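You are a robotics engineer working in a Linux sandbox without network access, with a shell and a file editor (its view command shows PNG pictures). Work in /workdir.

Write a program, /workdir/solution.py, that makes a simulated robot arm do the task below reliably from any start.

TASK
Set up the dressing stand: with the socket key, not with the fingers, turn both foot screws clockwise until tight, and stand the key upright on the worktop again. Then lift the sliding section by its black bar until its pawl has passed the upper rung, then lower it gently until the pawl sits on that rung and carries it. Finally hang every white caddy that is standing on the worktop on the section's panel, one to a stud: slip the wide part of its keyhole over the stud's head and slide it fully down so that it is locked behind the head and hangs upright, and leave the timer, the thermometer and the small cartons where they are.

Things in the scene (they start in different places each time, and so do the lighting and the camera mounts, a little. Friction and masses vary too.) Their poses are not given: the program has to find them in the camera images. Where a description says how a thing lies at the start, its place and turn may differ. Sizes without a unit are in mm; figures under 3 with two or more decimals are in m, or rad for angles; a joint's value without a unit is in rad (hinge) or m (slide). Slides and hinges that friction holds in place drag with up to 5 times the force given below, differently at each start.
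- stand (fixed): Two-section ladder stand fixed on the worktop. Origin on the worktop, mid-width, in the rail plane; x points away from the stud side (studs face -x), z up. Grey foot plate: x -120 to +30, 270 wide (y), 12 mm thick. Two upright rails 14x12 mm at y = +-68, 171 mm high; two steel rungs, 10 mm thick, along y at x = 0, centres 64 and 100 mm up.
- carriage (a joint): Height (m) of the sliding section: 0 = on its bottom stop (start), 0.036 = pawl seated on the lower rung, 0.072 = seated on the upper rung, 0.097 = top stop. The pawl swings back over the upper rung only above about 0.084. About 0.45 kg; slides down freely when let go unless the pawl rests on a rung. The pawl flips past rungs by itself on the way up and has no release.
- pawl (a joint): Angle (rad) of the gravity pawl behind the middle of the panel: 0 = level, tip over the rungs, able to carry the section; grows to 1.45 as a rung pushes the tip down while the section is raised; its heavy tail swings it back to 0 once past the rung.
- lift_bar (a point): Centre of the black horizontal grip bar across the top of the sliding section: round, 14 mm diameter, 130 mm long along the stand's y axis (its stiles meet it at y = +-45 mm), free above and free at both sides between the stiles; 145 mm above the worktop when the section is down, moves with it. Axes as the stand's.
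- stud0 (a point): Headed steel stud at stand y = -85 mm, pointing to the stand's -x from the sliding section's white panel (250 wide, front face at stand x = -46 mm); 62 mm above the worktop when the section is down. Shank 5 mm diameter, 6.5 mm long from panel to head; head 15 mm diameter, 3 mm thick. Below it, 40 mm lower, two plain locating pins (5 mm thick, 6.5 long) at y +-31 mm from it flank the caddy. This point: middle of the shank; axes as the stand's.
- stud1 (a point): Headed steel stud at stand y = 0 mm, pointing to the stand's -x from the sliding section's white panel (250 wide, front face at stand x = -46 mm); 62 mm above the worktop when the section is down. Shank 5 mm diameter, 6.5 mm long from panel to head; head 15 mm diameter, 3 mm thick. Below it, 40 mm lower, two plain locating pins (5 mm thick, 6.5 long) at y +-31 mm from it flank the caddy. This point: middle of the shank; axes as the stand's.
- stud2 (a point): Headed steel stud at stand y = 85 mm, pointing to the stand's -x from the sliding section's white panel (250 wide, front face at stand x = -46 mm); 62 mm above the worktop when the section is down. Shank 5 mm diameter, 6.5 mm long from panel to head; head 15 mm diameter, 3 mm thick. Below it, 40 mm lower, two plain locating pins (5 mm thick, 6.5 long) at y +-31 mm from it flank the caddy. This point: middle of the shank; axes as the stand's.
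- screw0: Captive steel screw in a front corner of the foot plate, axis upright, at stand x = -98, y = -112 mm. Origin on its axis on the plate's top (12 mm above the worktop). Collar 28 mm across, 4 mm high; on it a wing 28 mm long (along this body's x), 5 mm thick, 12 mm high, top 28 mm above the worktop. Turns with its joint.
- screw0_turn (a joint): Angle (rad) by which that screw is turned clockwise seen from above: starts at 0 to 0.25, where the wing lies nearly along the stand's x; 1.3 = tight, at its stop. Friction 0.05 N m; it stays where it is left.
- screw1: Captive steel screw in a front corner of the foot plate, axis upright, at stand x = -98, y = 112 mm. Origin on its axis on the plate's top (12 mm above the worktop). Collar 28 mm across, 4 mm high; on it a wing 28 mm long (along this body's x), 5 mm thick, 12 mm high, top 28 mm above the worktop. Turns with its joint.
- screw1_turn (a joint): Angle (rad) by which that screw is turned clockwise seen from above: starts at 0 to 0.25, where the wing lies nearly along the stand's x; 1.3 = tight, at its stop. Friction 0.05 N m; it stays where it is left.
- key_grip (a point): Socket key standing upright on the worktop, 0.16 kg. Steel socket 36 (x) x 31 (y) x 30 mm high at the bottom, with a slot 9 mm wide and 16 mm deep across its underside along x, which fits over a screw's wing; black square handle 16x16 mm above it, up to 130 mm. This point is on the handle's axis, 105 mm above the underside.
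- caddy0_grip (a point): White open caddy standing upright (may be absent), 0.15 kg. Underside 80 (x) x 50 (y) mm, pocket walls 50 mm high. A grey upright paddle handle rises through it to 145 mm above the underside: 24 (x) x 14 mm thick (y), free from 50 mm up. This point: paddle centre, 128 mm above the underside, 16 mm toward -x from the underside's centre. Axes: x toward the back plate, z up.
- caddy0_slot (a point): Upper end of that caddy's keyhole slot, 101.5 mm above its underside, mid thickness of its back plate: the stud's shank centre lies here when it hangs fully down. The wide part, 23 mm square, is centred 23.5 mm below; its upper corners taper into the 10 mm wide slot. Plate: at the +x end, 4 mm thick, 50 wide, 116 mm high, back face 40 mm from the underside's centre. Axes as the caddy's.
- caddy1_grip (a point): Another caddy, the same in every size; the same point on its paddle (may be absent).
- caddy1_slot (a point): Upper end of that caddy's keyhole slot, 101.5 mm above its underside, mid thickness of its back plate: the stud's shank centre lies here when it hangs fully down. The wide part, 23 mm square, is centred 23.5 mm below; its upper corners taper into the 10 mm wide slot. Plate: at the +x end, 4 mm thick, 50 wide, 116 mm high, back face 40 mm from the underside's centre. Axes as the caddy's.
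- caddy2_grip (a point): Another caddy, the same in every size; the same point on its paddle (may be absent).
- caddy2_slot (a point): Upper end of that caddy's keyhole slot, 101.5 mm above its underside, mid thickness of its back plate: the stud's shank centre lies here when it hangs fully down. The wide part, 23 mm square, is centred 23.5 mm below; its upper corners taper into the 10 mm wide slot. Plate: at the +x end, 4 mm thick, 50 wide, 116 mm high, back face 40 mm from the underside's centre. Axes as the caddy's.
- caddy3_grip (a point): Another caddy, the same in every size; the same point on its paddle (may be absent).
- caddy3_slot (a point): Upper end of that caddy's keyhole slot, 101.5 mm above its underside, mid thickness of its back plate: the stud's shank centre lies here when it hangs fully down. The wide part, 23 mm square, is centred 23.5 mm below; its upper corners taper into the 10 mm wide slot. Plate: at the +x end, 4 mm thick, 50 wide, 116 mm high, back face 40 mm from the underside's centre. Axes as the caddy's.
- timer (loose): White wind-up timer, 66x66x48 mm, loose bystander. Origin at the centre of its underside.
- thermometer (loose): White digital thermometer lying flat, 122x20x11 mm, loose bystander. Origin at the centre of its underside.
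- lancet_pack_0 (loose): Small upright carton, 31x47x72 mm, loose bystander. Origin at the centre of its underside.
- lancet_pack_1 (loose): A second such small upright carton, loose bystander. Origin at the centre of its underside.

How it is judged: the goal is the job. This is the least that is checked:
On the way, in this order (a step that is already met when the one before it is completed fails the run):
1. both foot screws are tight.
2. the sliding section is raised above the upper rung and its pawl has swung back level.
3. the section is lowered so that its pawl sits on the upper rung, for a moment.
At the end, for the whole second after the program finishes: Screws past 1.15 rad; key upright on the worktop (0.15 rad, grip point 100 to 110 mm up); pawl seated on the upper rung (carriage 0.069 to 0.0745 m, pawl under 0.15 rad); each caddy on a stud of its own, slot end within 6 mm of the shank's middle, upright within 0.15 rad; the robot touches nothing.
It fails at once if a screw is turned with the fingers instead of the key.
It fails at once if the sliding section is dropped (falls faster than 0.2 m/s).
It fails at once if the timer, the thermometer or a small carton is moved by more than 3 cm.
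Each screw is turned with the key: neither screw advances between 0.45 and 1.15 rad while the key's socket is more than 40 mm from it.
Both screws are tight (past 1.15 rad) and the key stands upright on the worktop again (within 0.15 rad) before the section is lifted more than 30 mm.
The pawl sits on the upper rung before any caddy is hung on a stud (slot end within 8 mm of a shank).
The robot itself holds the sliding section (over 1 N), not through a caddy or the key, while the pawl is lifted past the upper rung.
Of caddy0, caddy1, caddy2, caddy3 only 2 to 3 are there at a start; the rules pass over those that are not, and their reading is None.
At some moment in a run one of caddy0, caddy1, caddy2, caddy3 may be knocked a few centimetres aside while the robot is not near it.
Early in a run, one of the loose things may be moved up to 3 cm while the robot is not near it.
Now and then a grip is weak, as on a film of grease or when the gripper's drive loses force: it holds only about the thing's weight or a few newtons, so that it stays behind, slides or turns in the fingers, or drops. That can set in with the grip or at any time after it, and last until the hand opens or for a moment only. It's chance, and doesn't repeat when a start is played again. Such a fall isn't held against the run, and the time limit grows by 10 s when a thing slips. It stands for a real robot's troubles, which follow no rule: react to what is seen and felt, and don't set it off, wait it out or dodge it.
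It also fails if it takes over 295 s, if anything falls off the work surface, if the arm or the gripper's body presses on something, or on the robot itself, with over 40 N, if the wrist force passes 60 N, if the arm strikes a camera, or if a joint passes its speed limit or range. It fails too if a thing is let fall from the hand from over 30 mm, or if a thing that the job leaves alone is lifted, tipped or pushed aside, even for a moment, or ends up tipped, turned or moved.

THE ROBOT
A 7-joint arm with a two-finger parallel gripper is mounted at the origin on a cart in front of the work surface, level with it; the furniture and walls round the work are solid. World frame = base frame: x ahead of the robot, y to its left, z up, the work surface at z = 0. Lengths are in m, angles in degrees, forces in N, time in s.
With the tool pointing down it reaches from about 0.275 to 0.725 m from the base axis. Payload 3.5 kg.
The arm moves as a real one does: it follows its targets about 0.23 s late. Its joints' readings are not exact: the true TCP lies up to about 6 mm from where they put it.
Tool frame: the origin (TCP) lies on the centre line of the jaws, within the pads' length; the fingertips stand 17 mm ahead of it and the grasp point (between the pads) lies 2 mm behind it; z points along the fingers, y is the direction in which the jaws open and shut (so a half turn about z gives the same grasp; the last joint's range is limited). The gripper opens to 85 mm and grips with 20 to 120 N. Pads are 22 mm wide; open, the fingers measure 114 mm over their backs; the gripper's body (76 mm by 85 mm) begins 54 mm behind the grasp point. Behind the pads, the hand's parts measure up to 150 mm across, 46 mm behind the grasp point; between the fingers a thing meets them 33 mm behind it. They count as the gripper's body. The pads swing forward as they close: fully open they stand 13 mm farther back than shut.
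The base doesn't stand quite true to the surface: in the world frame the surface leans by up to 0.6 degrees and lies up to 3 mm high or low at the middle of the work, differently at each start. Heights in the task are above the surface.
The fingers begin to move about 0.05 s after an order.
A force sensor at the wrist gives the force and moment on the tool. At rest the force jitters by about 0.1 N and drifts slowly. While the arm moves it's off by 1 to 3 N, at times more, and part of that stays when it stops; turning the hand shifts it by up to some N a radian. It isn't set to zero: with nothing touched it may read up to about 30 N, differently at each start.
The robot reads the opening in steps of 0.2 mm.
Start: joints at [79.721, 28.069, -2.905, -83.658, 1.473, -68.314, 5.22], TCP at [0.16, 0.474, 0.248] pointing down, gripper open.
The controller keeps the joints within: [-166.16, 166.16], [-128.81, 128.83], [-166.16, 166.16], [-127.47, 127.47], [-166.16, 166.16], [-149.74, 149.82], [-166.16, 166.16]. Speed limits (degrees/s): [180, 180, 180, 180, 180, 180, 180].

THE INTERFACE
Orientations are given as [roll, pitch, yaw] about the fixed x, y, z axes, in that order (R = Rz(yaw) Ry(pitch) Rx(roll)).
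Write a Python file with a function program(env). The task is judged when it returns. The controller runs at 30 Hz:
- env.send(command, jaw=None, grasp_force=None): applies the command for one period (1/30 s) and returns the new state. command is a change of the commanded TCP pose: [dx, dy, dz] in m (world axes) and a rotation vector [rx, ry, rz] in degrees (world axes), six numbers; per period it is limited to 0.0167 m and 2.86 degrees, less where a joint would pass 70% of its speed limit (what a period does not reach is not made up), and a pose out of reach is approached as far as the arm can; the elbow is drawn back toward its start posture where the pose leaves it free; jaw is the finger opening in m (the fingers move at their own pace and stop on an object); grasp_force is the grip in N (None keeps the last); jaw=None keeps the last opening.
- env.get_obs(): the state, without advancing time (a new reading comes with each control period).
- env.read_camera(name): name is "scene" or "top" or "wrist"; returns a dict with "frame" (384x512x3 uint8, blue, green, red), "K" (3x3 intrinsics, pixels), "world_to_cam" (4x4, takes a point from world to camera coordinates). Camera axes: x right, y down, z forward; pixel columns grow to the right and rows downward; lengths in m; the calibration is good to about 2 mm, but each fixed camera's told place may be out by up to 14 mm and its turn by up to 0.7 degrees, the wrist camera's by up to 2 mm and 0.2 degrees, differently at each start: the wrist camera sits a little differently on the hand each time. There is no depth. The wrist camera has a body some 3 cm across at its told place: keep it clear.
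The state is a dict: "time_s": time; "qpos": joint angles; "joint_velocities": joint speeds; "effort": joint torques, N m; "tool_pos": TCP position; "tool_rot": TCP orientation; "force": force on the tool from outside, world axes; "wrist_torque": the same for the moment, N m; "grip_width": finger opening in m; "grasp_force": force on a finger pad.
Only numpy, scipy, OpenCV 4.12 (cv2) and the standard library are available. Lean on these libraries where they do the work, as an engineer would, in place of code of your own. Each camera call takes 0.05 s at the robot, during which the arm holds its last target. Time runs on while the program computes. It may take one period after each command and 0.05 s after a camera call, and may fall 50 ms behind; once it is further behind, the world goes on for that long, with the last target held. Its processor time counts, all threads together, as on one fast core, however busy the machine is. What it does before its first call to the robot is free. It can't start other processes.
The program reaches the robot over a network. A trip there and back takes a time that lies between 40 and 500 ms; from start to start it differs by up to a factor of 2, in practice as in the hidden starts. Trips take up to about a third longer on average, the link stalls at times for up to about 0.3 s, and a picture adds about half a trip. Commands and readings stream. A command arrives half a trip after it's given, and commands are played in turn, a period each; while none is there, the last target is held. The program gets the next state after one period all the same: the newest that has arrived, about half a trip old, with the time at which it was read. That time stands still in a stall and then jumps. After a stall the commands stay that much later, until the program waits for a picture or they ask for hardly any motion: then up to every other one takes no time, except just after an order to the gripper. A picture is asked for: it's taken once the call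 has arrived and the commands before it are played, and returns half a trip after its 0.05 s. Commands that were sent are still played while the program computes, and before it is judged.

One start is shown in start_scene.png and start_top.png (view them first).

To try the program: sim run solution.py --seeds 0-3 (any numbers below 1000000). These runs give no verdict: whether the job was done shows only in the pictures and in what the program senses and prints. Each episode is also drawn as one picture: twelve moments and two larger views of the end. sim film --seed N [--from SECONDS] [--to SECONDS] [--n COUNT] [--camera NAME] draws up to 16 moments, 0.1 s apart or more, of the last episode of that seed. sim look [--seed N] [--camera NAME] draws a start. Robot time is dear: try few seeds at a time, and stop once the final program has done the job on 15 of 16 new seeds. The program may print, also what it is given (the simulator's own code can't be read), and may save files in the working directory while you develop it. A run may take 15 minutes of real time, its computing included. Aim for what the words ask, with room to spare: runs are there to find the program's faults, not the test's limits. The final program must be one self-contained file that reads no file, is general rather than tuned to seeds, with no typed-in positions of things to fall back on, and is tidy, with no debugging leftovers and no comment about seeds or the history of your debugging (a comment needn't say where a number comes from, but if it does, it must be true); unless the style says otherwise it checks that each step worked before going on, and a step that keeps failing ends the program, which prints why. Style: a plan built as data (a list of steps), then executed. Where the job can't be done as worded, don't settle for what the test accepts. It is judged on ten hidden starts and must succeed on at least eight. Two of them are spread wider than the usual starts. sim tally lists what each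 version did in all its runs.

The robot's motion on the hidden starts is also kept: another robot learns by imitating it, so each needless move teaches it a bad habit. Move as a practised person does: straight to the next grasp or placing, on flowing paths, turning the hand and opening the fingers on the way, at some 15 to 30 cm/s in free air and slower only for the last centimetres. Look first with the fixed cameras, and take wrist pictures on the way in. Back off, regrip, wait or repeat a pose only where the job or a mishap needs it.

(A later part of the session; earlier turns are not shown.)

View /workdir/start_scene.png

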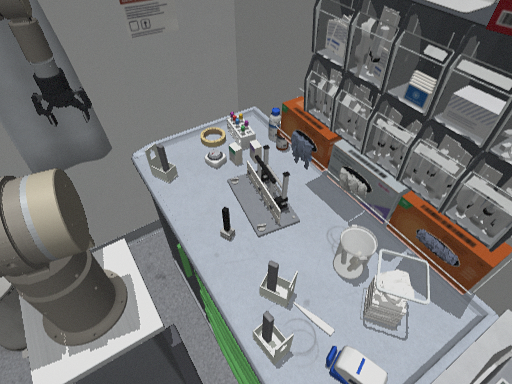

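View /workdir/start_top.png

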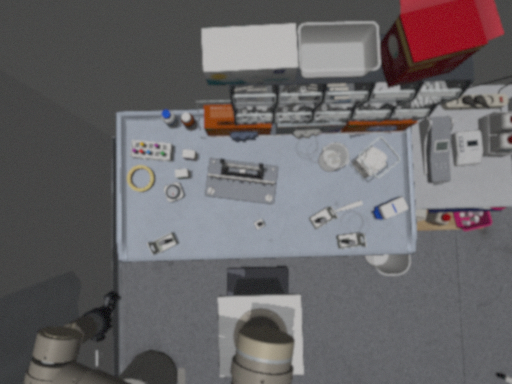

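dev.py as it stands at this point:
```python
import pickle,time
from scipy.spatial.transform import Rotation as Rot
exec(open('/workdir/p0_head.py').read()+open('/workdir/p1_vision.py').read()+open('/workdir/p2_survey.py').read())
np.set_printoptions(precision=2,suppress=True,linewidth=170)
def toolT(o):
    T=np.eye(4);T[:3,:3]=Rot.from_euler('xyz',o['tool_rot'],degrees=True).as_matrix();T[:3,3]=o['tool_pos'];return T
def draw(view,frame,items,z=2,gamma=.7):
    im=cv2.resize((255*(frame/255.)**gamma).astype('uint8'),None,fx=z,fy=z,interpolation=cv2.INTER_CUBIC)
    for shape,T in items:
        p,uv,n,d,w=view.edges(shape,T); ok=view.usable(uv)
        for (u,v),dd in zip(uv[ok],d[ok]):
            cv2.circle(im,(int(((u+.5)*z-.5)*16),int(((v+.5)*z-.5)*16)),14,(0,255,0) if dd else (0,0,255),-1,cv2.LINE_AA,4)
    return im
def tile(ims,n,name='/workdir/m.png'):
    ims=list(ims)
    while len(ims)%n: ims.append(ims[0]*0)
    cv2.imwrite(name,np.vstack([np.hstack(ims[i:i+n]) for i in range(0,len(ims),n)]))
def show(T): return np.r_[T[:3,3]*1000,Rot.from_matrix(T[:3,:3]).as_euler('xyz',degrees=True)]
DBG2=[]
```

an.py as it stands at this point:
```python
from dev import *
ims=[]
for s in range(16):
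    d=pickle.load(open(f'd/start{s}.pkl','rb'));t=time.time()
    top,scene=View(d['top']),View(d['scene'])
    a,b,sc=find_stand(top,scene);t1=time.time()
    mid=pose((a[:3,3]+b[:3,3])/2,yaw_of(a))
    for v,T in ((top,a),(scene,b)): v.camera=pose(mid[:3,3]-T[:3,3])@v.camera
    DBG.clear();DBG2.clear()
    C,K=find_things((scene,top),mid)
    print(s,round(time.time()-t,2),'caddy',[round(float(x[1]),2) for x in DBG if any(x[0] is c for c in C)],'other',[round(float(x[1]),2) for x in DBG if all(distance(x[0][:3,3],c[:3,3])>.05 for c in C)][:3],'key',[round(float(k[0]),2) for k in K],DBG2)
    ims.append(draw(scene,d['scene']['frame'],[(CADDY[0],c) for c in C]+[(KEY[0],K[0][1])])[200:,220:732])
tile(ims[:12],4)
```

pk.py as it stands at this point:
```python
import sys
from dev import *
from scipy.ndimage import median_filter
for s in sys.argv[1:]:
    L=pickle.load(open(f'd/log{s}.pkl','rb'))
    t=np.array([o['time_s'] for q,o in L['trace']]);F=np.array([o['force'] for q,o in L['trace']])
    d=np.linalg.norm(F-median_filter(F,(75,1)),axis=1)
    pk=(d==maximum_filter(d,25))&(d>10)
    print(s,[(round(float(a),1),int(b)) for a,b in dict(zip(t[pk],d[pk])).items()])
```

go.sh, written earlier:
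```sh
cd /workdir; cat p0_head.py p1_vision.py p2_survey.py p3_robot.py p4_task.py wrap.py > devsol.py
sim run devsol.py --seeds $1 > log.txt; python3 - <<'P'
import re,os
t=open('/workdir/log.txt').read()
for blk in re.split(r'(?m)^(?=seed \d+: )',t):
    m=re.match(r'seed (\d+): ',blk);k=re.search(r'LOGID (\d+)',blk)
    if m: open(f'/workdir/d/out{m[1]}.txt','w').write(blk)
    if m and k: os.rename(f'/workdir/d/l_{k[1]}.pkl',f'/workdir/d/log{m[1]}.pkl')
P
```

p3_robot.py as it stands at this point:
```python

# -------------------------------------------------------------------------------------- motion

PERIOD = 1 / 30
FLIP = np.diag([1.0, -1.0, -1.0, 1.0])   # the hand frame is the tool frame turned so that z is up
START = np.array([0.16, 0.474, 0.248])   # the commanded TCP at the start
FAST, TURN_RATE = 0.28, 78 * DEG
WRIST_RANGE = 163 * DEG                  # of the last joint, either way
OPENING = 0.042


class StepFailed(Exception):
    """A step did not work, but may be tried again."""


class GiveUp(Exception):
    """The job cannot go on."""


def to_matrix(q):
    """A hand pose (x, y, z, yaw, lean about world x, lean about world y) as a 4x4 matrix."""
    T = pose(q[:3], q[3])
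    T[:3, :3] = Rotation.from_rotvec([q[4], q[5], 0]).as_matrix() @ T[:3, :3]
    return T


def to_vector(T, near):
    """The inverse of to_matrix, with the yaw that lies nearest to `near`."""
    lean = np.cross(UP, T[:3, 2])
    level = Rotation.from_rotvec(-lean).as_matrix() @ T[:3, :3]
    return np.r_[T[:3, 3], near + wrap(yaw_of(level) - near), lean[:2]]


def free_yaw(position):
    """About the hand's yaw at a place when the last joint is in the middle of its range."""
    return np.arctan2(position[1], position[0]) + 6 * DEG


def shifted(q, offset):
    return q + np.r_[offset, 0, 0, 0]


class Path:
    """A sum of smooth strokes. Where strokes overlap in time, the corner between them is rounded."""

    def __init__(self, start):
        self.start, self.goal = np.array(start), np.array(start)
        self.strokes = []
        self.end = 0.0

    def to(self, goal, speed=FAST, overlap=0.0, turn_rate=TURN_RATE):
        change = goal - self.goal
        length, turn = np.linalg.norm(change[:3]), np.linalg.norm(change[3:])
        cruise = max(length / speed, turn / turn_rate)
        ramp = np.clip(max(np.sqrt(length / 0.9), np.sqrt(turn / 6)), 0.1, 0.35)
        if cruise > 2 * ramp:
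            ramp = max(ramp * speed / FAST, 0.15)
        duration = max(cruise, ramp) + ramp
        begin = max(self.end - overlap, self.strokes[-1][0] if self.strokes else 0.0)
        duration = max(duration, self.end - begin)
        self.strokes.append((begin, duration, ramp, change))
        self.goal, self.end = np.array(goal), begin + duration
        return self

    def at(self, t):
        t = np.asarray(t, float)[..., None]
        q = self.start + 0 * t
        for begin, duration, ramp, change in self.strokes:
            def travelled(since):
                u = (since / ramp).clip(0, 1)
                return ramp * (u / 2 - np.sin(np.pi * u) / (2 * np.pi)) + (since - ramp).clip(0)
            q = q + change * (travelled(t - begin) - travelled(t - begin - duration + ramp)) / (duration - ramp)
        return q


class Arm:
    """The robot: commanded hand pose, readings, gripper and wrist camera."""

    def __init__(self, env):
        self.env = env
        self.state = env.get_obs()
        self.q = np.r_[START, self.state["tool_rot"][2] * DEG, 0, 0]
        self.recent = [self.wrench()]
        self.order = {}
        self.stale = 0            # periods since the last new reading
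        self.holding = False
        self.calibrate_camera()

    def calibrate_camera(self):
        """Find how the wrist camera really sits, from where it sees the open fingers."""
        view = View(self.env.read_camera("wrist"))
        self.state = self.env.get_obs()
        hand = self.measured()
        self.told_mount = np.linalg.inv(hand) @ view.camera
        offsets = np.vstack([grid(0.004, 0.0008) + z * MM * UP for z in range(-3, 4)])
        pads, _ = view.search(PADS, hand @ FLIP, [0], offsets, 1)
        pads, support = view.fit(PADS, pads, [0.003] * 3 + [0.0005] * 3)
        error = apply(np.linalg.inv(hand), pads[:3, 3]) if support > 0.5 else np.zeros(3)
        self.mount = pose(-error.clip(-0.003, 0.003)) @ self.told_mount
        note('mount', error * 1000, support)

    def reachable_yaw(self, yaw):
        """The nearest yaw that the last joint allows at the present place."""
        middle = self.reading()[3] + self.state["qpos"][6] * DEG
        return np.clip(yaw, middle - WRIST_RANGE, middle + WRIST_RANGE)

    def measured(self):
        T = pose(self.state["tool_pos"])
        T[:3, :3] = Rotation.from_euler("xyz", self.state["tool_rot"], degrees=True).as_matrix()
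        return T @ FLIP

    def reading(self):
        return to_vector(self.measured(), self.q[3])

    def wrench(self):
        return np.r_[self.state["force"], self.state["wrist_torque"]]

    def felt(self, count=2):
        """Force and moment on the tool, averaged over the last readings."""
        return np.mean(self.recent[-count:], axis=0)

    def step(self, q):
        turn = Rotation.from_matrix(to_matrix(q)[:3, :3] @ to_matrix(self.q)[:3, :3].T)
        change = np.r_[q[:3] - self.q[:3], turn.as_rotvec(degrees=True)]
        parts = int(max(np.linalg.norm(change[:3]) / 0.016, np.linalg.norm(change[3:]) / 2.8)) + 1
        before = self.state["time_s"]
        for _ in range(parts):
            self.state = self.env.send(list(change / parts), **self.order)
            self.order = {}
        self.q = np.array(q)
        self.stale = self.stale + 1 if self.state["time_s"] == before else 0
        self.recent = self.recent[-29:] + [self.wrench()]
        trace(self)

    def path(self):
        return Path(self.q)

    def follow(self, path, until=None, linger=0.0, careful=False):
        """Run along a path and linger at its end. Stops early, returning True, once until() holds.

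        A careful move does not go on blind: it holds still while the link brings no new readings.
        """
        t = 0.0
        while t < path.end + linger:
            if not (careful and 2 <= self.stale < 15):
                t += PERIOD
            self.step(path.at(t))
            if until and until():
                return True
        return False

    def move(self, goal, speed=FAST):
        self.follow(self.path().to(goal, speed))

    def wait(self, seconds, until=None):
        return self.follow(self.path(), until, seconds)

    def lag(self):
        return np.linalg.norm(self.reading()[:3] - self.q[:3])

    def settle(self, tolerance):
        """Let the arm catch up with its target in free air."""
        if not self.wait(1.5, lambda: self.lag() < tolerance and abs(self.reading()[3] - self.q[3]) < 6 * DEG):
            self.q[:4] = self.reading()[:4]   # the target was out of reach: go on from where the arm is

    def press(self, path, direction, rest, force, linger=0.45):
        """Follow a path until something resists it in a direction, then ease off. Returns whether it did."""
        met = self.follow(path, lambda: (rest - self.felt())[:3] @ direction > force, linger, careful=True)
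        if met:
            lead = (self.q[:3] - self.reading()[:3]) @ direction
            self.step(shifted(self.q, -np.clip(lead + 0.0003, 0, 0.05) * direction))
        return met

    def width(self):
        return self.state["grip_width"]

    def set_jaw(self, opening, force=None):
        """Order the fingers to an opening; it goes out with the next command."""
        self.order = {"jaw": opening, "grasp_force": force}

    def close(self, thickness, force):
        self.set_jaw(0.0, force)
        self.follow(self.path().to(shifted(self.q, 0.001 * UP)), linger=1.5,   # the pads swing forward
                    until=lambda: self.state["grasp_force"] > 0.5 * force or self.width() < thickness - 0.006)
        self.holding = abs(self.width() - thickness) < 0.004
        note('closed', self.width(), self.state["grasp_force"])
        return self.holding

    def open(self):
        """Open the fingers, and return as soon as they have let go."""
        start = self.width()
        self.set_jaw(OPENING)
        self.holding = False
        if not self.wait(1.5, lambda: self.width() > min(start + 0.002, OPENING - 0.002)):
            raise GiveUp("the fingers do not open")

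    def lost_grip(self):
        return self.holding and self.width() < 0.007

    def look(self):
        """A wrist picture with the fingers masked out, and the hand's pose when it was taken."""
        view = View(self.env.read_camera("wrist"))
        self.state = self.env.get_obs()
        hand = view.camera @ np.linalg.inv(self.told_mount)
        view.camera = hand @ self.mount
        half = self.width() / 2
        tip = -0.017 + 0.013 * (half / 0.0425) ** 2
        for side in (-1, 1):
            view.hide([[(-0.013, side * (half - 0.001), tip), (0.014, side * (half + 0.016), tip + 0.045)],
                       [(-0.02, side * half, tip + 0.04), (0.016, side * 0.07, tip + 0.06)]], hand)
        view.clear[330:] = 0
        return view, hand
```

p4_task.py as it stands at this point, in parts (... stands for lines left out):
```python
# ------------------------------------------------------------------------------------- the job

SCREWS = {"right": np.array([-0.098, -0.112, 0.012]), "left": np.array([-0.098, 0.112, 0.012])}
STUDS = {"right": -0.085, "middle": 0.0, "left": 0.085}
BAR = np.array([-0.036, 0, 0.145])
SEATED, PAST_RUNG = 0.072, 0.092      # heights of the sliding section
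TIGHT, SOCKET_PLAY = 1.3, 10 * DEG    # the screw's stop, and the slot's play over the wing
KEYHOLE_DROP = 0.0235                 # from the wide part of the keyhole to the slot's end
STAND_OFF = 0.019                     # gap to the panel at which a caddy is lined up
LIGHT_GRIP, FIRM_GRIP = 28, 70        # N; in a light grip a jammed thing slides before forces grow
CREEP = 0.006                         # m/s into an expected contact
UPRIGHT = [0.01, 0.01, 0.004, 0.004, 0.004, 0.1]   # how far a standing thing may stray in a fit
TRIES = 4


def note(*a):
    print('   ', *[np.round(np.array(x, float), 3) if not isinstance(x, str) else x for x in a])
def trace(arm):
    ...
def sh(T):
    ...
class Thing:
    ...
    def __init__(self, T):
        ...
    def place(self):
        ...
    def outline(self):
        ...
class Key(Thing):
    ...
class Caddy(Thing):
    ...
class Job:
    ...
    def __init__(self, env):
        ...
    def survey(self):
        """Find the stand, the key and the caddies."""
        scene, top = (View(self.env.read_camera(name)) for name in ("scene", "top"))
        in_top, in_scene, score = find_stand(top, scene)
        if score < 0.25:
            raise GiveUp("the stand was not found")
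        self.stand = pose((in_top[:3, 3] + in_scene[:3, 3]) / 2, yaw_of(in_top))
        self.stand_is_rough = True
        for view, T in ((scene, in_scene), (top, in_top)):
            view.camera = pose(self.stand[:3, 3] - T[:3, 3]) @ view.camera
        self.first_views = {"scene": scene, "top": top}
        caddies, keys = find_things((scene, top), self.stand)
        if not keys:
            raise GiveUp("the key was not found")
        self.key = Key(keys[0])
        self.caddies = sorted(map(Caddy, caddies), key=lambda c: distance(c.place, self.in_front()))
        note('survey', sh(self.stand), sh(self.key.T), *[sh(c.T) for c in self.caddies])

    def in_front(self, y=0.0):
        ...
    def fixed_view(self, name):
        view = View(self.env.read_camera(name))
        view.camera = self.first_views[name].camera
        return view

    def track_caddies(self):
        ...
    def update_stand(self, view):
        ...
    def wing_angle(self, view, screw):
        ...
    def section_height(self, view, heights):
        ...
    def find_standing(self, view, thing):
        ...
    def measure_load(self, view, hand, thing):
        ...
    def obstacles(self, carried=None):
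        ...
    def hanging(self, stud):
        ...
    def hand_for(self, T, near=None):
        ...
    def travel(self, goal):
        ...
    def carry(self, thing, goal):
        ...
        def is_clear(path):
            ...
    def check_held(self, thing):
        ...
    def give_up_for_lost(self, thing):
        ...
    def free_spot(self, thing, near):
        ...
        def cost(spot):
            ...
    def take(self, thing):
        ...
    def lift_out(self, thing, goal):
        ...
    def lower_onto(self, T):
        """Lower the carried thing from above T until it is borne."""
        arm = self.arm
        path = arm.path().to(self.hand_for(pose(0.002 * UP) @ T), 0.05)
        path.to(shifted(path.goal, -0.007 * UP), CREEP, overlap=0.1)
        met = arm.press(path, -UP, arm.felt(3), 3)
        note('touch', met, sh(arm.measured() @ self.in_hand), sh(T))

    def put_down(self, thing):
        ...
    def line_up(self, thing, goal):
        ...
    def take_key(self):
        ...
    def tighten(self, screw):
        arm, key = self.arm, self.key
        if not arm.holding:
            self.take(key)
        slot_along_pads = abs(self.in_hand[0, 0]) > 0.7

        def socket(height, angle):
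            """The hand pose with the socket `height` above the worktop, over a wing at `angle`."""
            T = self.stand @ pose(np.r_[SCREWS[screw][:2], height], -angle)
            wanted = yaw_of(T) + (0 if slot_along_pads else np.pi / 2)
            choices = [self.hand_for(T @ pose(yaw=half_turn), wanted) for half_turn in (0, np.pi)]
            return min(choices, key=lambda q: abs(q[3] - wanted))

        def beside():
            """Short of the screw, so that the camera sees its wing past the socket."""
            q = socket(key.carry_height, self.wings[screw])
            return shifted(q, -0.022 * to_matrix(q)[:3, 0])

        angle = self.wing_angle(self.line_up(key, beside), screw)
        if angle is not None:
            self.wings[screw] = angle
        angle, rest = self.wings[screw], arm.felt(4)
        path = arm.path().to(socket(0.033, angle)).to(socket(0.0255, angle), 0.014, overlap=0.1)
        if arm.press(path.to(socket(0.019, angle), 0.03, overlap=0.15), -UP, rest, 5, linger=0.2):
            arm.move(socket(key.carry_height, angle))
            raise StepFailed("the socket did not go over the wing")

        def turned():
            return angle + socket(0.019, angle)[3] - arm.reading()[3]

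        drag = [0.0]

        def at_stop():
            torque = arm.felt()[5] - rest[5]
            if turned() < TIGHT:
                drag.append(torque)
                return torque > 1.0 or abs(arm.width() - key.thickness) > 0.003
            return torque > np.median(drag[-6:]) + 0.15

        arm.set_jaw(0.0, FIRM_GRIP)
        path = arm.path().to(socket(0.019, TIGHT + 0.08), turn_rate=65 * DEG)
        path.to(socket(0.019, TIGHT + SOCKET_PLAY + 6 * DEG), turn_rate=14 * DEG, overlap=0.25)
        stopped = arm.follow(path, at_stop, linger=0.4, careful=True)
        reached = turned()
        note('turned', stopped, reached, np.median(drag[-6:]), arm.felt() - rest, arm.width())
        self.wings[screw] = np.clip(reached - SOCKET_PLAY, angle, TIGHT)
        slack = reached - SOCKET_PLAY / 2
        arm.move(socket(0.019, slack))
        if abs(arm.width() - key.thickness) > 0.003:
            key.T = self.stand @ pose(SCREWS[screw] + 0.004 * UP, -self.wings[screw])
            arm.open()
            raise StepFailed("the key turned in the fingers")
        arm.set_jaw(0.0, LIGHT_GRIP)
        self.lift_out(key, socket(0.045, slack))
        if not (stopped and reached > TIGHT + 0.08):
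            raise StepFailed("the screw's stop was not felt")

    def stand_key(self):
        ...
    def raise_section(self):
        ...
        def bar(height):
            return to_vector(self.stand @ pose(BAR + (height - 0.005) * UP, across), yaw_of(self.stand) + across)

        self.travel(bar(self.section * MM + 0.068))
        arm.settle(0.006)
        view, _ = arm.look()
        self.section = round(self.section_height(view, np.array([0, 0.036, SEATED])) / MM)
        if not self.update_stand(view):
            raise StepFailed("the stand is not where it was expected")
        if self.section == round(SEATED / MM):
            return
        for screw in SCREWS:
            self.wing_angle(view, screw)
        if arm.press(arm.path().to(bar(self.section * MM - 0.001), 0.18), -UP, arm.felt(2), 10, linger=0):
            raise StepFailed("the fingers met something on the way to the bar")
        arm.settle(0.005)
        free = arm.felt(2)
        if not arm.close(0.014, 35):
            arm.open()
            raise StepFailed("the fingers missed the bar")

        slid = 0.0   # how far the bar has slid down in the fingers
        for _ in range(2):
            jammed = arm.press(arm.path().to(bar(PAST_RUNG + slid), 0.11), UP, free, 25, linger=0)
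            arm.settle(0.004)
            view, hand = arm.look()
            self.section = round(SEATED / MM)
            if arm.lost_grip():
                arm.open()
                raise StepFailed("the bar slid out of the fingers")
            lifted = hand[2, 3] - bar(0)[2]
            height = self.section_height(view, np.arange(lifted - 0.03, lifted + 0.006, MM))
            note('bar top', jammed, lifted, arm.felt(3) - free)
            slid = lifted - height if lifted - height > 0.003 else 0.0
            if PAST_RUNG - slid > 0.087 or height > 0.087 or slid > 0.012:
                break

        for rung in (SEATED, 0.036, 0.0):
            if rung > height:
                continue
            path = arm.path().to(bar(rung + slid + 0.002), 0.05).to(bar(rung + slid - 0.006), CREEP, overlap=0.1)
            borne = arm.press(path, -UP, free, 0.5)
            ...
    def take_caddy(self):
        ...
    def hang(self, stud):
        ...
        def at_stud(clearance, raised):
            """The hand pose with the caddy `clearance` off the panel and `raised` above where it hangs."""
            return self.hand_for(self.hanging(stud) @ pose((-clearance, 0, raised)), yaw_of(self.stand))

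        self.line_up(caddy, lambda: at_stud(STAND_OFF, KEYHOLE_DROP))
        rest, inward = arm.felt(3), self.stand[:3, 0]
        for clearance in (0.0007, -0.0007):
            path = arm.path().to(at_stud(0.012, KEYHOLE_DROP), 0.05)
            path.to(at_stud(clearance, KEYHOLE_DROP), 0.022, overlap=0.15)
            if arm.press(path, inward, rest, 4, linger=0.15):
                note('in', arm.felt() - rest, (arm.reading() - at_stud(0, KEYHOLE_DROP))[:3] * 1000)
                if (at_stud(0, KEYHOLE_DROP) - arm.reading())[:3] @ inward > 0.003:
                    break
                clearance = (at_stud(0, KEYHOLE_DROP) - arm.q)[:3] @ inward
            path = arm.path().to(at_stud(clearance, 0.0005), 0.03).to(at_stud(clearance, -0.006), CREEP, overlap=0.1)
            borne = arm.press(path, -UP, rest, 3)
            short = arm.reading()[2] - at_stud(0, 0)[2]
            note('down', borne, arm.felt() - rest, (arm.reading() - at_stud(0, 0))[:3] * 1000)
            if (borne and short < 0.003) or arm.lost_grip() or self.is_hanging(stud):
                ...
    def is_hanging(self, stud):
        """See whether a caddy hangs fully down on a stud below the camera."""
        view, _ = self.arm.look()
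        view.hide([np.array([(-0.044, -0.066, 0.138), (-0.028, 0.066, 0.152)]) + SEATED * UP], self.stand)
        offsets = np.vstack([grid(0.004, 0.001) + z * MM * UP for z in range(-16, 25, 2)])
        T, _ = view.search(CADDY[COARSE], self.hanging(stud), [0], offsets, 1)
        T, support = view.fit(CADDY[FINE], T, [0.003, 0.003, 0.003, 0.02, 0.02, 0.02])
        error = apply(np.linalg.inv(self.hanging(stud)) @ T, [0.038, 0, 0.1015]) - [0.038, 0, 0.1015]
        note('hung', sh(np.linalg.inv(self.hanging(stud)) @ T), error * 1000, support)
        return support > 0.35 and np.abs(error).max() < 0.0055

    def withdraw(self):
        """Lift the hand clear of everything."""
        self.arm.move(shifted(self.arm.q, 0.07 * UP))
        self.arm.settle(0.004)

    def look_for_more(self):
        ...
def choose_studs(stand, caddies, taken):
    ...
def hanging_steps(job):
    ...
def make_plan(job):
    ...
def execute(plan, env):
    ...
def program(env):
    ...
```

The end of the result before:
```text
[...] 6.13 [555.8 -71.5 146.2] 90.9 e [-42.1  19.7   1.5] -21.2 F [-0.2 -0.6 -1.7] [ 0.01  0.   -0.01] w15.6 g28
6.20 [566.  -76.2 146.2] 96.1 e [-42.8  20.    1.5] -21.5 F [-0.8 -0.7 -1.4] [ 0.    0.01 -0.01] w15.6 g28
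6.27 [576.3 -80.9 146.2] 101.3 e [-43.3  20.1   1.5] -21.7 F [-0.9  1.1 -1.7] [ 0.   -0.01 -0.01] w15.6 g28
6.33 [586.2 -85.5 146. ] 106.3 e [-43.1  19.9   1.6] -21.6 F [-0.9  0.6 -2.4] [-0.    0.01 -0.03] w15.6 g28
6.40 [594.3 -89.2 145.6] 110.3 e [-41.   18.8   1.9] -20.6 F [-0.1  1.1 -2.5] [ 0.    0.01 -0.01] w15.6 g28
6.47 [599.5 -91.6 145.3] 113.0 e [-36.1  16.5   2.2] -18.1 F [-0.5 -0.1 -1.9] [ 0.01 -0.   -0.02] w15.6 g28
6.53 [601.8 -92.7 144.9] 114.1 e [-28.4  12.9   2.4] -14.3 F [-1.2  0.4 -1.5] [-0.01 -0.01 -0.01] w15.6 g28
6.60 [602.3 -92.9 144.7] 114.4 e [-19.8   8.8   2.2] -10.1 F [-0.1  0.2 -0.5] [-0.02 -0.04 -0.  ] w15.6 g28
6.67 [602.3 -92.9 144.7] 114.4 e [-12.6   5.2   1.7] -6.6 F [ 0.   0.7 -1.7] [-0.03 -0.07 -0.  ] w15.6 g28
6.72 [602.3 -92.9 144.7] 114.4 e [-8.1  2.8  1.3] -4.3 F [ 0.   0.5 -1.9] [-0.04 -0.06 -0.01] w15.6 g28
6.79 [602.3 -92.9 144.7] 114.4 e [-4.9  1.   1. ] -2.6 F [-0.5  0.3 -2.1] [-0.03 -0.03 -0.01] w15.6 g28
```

```bash
cd /workdir; cat > an.py <<'E'
from dev import *
from scipy.spatial.transform import Rotation
L=pickle.load(open('d/log2.pkl','rb'))
t=np.array([o['time_s'] for q,o in L['trace']]);d=np.diff(t)
print([(round(t[i],2),round(d[i],2)) for i in np.where((d==0)|(d>.07))[0] if 17<t[i]<22]); print((d==0).sum())
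SLOT=np.array([0.038,0,0.1015])
def tilt(a):
    T=np.eye(4);T[:3,:3]=Rotation.from_rotvec([0,a,0]).as_matrix();return pose(SLOT)@T@pose(-SLOT)
for s in (0,1,2,3):
    L=pickle.load(open(f'd/log{s}.pkl','rb'))
    stand=None
    for j,name,cam,T0,(T,q),clear in L['fits']:
        if name=='s72': stand=T;last=j
        elif name=='caddy' and stand is not None and j==last+1 and L['pics'][j][3]['grip_width']>.015:
            last=-5
            v=View(L['pics'][j][1]);v.camera=cam;v.clear=np.unpackbits(clear).reshape(384,512)
            y=round((np.linalg.inv(stand)@T)[1,3]/.085)*.085
            H=stand@pose((-.086,y,.0325))
            v.hide([np.array([(-0.044, -0.066, 0.138), (-0.028, 0.066, 0.152)]) + [0,0,.072],[(-.046,-.125,.086),(-.04,.125,.154)]], stand)
            zs=np.arange(-34,27,2)
            offs=np.array([(x,yy,z) for z in zs for x in (-2.5,-1.5,-.5,.5) for yy in (-3,-2,-1,0,1,2,3)])*MM
            tab=np.array([v.scores(CADDY[0],H@tilt(a*DEG),offs@stand[:3,:3].T,1) for a in (-6,-4.5,-3,-1.5,0,1.5)]).reshape(6,len(zs),-1)
            i,k,m=np.unravel_index(tab.argmax(),tab.shape)
            print(s,j,i,zs[k],offs[m][:2]*1000,tab.max((0,2))[::2].round(2))
E
python3 an.py
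```

```text
[(np.float64(17.68), np.float64(0.25)), (np.float64(18.97), np.float64(0.0)), (np.float64(18.97), np.float64(0.0)), (np.float64(18.97), np.float64(0.0)), (np.float64(18.97), np.float64(0.0)), (np.float64(18.97), np.float64(0.19))]
10
0 14 3 -4 [-2.5 -1. ] [0.19 0.19 0.2  0.21 0.23 0.23 0.27 0.32 0.33 0.33 0.29 0.24 0.23 0.21 0.17 0.15]
0 18 2 -2 [-2.5 -1. ] [0.32 0.31 0.33 0.35 0.36 0.41 0.45 0.48 0.59 0.52 0.43 0.4  0.37 0.3  0.24 0.22]
0 22 2 -2 [-2.5 -1. ] [0.26 0.26 0.26 0.27 0.3  0.31 0.37 0.41 0.5  0.45 0.41 0.37 0.32 0.26 0.24 0.22]
1 15 2 -4 [-2.5 -1. ] [0.31 0.32 0.35 0.37 0.37 0.41 0.43 0.44 0.48 0.48 0.38 0.33 0.31 0.26 0.25 0.23]
1 20 2 -2 [-2.5  0. ] [0.3  0.31 0.34 0.37 0.41 0.42 0.43 0.49 0.57 0.52 0.41 0.38 0.36 0.26 0.21 0.17]
2 15 2 -2 [-2.5 -1. ] [0.27 0.29 0.35 0.38 0.38 0.39 0.4  0.44 0.53 0.5  0.4  0.38 0.33 0.26 0.27 0.22]
2 20 3 -4 [-2.5 -1. ] [0.23 0.24 0.25 0.27 0.29 0.3  0.34 0.34 0.32 0.3  0.27 0.26 0.22 0.18 0.17 0.16]
2 26 3 -6 [-2.5 -1. ] [0.4  0.38 0.39 0.43 0.47 0.52 0.55 0.59 0.57 0.55 0.47 0.43 0.38 0.33 0.32 0.32]
3 16 3 0 [-1.5  0. ] [0.21 0.21 0.22 0.23 0.25 0.27 0.28 0.33 0.34 0.35 0.28 0.24 0.23 0.19 0.14 0.13]
3 21 2 -2 [-2.5 -1. ] [0.22 0.23 0.25 0.26 0.28 0.28 0.29 0.32 0.38 0.32 0.29 0.26 0.24 0.19 0.19 0.18]
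```

```bash
cd /workdir; python3 - <<'E'
s=open('p3_robot.py').read()
s=s.replace("""        A careful move does not go on blind: it holds still while the link brings no new readings.
""","""        A careful move does not go on blind: it holds still while the link stalls, and until the
        commands that the stall held up have been played.
""")
s=s.replace("""            if not (careful and 2 <= self.stale < 15):
                t += PERIOD
""","""            if careful and self.backlog > 1:
                self.backlog -= 0.5
            else:
                t += PERIOD
""")
s=s.replace("""        self.stale = self.stale + 1 if self.state["time_s"] == before else 0
""","""        self.backlog = min(self.backlog + (self.state["time_s"] == before), 10)
""")
s=s.replace("self.stale = 0            # periods since the last new reading","self.backlog = 0         # periods by which stalls have delayed the commands")
s=s.replace("""        view = View(self.env.read_camera("wrist"))
        self.state = self.env.get_obs()
""","""        view = self.picture("wrist")
""")
s=s.replace("    def look(self):",'''    def picture(self, name):
        view = View(self.env.read_camera(name))
        self.state, self.backlog = self.env.get_obs(), 0
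        return view

    def look(self):''')
s=s.replace("def press(self, path, direction, rest, force, linger=0.45):","def press(self, path, direction, rest, force, linger=0.45, careful=True):").replace("linger, careful=True)\n        if met","linger, careful)\n        if met")
open('p3_robot.py','w').write(s)
s=open('p4_task.py').read()
s=s.replace("(View(self.env.read_camera(name)) for","(self.arm.picture(name) for").replace("View(self.env.read_camera(name))","self.arm.picture(name)").replace("        self.env = env\n","")
s=s.replace("linger=0)","linger=0, careful=False)")
s=s.replace("28, 70 ","28, 60 ").replace("CREEP = 0.006 ","CREEP = 0.005 ")
s=s.replace("path = arm.path().to(socket(0.033, angle)).to(socket(0.0255, angle), 0.014, overlap=0.1)","path = arm.path().to(socket(0.0315, angle)).to(socket(0.0255, angle), 0.011, overlap=0.05)")
s=s.replace("""        path = arm.path().to(self.hand_for(pose(0.002 * UP) @ T), 0.05)
        path.to(shifted(path.goal, -0.007 * UP), CREEP, overlap=0.1)
        met = arm.press(path, -UP, arm.felt(3), 3)
""","""        path = arm.path().to(self.hand_for(pose(0.0015 * UP) @ T), 0.05)
        path.to(shifted(path.goal, -0.005 * UP), CREEP, overlap=0.1)
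        met = arm.press(path, -UP, arm.felt(3), 2.5)
""")
s=s.replace("borne = arm.press(path, -UP, free, 0.5)","borne = arm.press(path, -UP, free, 1.5)")
s=s.replace("to(at_stud(clearance, 0.0005), 0.03).to(at_stud(clearance, -0.006), CREEP, overlap=0.1)","to(at_stud(clearance, 0.001), 0.03).to(at_stud(clearance, -0.005), 2 * CREEP, overlap=0.15)")
s=s.replace("(borne and short < 0.003)","(borne and -0.004 < short < 0.003)")
a=s.index("        view.hide([np.array([(-0.044"); b=s.index("    def withdraw")
s=s[:a]+'''        bar, panel = [(-44, -66, 138), (-28, 66, 152)], [(-46, -125, 14), (-40, 125, 82)]
        view.hide(np.array([bar, panel]) * MM + SEATED * UP, self.stand)
        offsets = np.array(list(itertools.product(range(-4, 2), range(-3, 4), range(-36, 27, 2)))) * MM
        slot = self.hanging(stud) @ pose(SLOT)
        scores = np.max([view.scores(CADDY[COARSE], slot @ to_matrix([0, 0, 0, 0, 0, -sag]) @ pose(-SLOT),
                                     offsets @ self.stand[:3, :3].T, 1) for sag in np.arange(4) * 1.5 * DEG], axis=0)
        note('hung', offsets[scores.argmax()] * 1000, scores.max())
        return scores.max() > 0.2 and -0.011 < offsets[scores.argmax(), 2] < 0.007

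'''+s[b:]
s=s.replace("KEYHOLE_DROP = 0.0235 ","SLOT = np.array([0.038, 0, 0.1015])   # the slot's end in the caddy's frame\nKEYHOLE_DROP = 0.0235 ")
open('p4_task.py','w').write(s)
E
bash go.sh 4-9; cat > summ.py <<'E'
import sys,re
import numpy as np
for s in sys.argv[1:]:
    t=open(f'/workdir/d/out{s}.txt').read().split('\n')
    print(t[0],t[1].split('limit):')[-1])
    for l in t[2:]:
        if re.search('failed|Stopped|Done|Error|File|track|\] in |down|hung|touch|seated|turned|fell|lying|FAIL',l) and not re.search(r'\d s  ',l): print('  ',l.strip()[:150])
        elif '] load' in l:
            v=[np.array(x.split(),float) for x in re.findall(r'\[([^\]]*)\]',l)]
            if np.linalg.norm(v[1][:3]-v[-1][:3])>2.5 or max(v[3])<.55: print('  ',l.strip())
        elif '] stand ' in l or '] standing' in l:
            v=[np.array(x.split(),float) for x in re.findall(r'\[([^\]]*)\]',l)]
            if max(v[2])<.52: print('  ',l.strip())
E
python3 summ.py 4 5 6 7 8 9; python3 pk.py 4 5 6 7 8 9
```

```text
seed 4: stopped at 4.53 s: the force at the wrist passed 60 N (4.53 s, 0.38 s of it while the program computed)  {'wrist_N': 62.1, 'joint_speed': 0.23}
seed 5: ran (56.37 s, 1.29 s of it while the program computed)  {'wrist_N': 30.01, 'joint_speed': 0.53}
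   failed: the socket did not go over the wing
   failed: the socket did not go over the wing
   [15.3] turned 1.0 1.488 -0.949 [-9.11  -3.205 30.494  0.187  2.782 -0.743] 0.015
   [21.4] turned 1.0 1.486 -0.777 [-3.022 -3.561  1.979 -0.58   0.981 -0.621] 0.015
   [23.8] touch 1.0 [495.1 -34.5   3.9  -0.5   0.3  93.2] [495.  -32.7   0.1  -0.5   0.2  93.3]
   failed: the fingers missed the bar
   [32.3] seated 1.0 0.072 [ 2.623 -3.153  3.411 -0.543 -0.471 -0.029]
   [43.2] down 1.0 [-1.527  0.538  4.788  0.059  0.049 -0.006] [-0.818 -0.168 -2.279]
   [43.4] hung [-4. -1. -8.] 0.575
   [53.0] down 1.0 [-1.22  -0.097  5.452  0.055  0.001  0.018] [-0.803 -0.293 -1.784]
   [53.2] hung [-3. -1. -4.] 0.56
   Done.
seed 6: ran (38.36 s, 0.93 s of it while the program computed)  {'wrist_N': 31.24, 'joint_speed': 0.42}
   [10.8] turned 0.0 1.579 -0.65 [ 3.441 -5.86   0.231 -0.885 -0.074 -0.7  ] 0.017
   failed: the screw's stop was not felt
   [14.7] turned 1.0 1.499 0.028 [ 3.201  0.029 -1.247  0.182 -0.76   0.241] 0.015
   [15.4] load [  -0.    -0.7 -112.     0.2    0.1   89.9] [0.544 0.575] [0.733 0.833] was [   2.    -0.3 -103.7    0.5   -0.    90. ]
   [17.8] touch 0.0 [ 587.2 -131.3   21.7    0.    -0.   105. ] [ 587.8 -131.2   25.3    0.     0.   105.1]
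   failed: the key slipped in the fingers
   [20.5] load [  -7.    -0.7 -128.2    9.8    0.    90.2] [0.466 0.583] [0.519 0.689] was [   0.    0. -103.    0.    0.   90.]
   [21.6] touch 1.0 [ 588.6 -130.5   24.5    0.3   -0.   107.2] [ 588.2 -130.8   22.3    0.     0.   107.2]
   failed: the key slipped in the fingers
   [27.3] turned 1.0 1.482 0.0 [ 2.701  0.052 -0.807  0.111 -0.643  0.232] 0.015
   failed: the socket did not go over the wing
   [31.3] load [  -1.4   -0.5 -110.7   -0.7   -0.1   90. ] [0.591 0.65 ] [0.606 0.756] was [   0.6    0.3 -102.8   -0.8   -0.2   90. ]
   failed: the socket did not go over the wing
   failed: the socket did not go over the wing
   failed: the socket did not go over the wing
   Stopped: could not tighten the left screw in 4 tries.
seed 7: ran (51.61 s, 1.32 s of it while the program computed)  {'wrist_N': 16.48, 'joint_speed': 0.46}
   [10.1] turned 1.0 1.489 -0.001 [ 1.127 -2.515  1.921 -0.222 -0.771  0.17 ] 0.015
   [10.8] load [  -1.2   -0.4 -107.6   -1.2   -0.2   89.9] [0.46  0.513] [0.597 0.635] was [  -0.1   -0.3 -103.5   -1.1   -0.    90. ]
   [16.9] turned 1.0 1.486 -0.057 [-2.964 -4.393  4.426 -0.567  0.475  0.186] 0.015
   [21.4] touch 1.0 [426.9  -4.6   0.2  -0.2  -0.1  76.1] [427.2  -4.6   2.9  -0.2  -0.1  76.1]
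   [28.1] seated 1.0 0.072 [-6.402 -2.922  2.947 -0.532  1.322  0.014]
   [37.8] down 1.0 [-1.475  0.905  5.477 -0.001  0.062 -0.007] [-0.724  0.091 -2.6  ]
   [37.9] hung [-3. -1. -4.] 0.606
   [37.9] track 0.043 0.565 [ 485.2 -265.6    1.4    0.     0.  -126. ] [ 440.2 -290.6    1.4    0.     0.  -126. ] 0.0
   [44.8] load [   4.4   -0.5 -123.8   -0.2    5.4    0.2] [0.431 0.727] [0.538 0.858] was [  14.4   -0.4 -120.4   -0.     0.7    0.1]
   [48.3] down 1.0 [-6.188  3.705  6.682  0.592  1.127  0.106] [-1.099  0.143 -2.541]
   [48.5] hung [-3. -1. -6.] 0.594
   Done.
seed 8: ran (59.68 s, 0.68 s of it while the program computed)  {'wrist_N': 16.51, 'joint_speed': 0.53}
   [3.3] standing [432.2  -4.8  -0.5  -0.   -0.1  86.2] [0.514 0.333] guess [431.9  -8.1   1.2   0.    0.   90. ]
   [10.8] turned 1.0 1.494 0.013 [-1.845  5.038 -0.012  0.201 -0.011  0.206] 0.015
   [17.2] turned 1.0 1.506 0.145 [-1.974  3.64  -0.263 -0.311  0.105  0.356] 0.015
   [20.7] touch 1.0 [402.6 -20.4  -0.1  -0.   -0.   86.8] [402.8 -20.2   2.1  -0.   -0.   86.8]
   [27.3] seated 1.0 0.072 [-5.772  4.107  2.613  0.763  1.117  0.016]
   [27.5] track 0.08 0.499 [ 353.   298.2    1.2    0.     0.  -174. ] [ 363.   373.2    1.2    0.     0.  -174. ] 0.0
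   [35.7] down 1.0 [-1.098  0.721  7.135  0.122  0.007  0.035] [-0.693 -0.21  -0.925]
   [35.8] hung [-4. -1. -4.] 0.354
   [47.5] down 1.0 [-0.852  0.16   6.617  0.019 -0.063 -0.006] [-0.933 -0.231 -2.208]
   [47.7] hung [-3. -1. -4.] 0.594
   [57.1] down 1.0 [-0.944  0.011  5.642  0.041 -0.012  0.032] [-0.789 -0.247 -2.139]
   [57.3] hung [-3. -1. -4.] 0.601
   Done.
seed 9: ran (56.18 s, 0.91 s of it while the program computed)  {'wrist_N': 17.51, 'joint_speed': 0.52}
   [10.2] turned 1.0 1.489 0.217 [-6.299 -2.593  1.19  -1.281  1.309  0.399] 0.015
   [16.2] turned 1.0 1.483 0.067 [-5.655 -0.011  0.442 -0.593  1.032  0.271] 0.015
   [18.7] touch 1.0 [456.3 -78.2   5.2  -0.5   0.5 114.5] [456.  -77.4   2.4  -0.4   0.4 114.6]
   [24.8] seated 1.0 0.072 [ 5.615 -1.2    3.744 -0.225 -1.012 -0.012]
   [33.8] down 1.0 [-1.021 -0.42   5.203  0.086  0.008  0.032] [-1.887 -0.289 -2.454]
   [34.0] hung [-3. -1. -4.] 0.533
   [42.9] down 1.0 [-0.655  0.783  5.157  0.167 -0.01   0.039] [-0.788 -0.47  -2.435]
   [43.0] hung [-2.  0.  0.] 0.257
   [43.0] track 0.025 0.547 [495.4 378.3   4.4   0.    0.  166. ] [445.4 418.3   4.4   0.    0.  166. ] 0.0
   [53.6] down 1.0 [-1.431  0.075  4.98   0.081  0.01   0.033] [-1.076 -0.536 -4.493]
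   [53.6] hung [-2. -1. -8.] 0.406
   [53.9] hung [-4. -1. -8.] 0.521
   Done.
/workdir/summ.py:7: SyntaxWarning: invalid escape sequence '\]'
  if re.search('failed|Stopped|Done|Error|File|track|\] in |down|hung|touch|seated|turned|fell|lying|FAIL',l) and not re.search(r'\d s  ',l): print('  ',l.strip()[:150])
Traceback (most recent call last):
  File "/workdir/pk.py", line 5, in <module>
    L=pickle.load(open(f'd/log{s}.pkl','rb'))
                  ~~~~^^^^^^^^^^^^^^^^^^^^^^
FileNotFoundError: [Errno 2] No such file or directory: 'd/log4.pkl'
```

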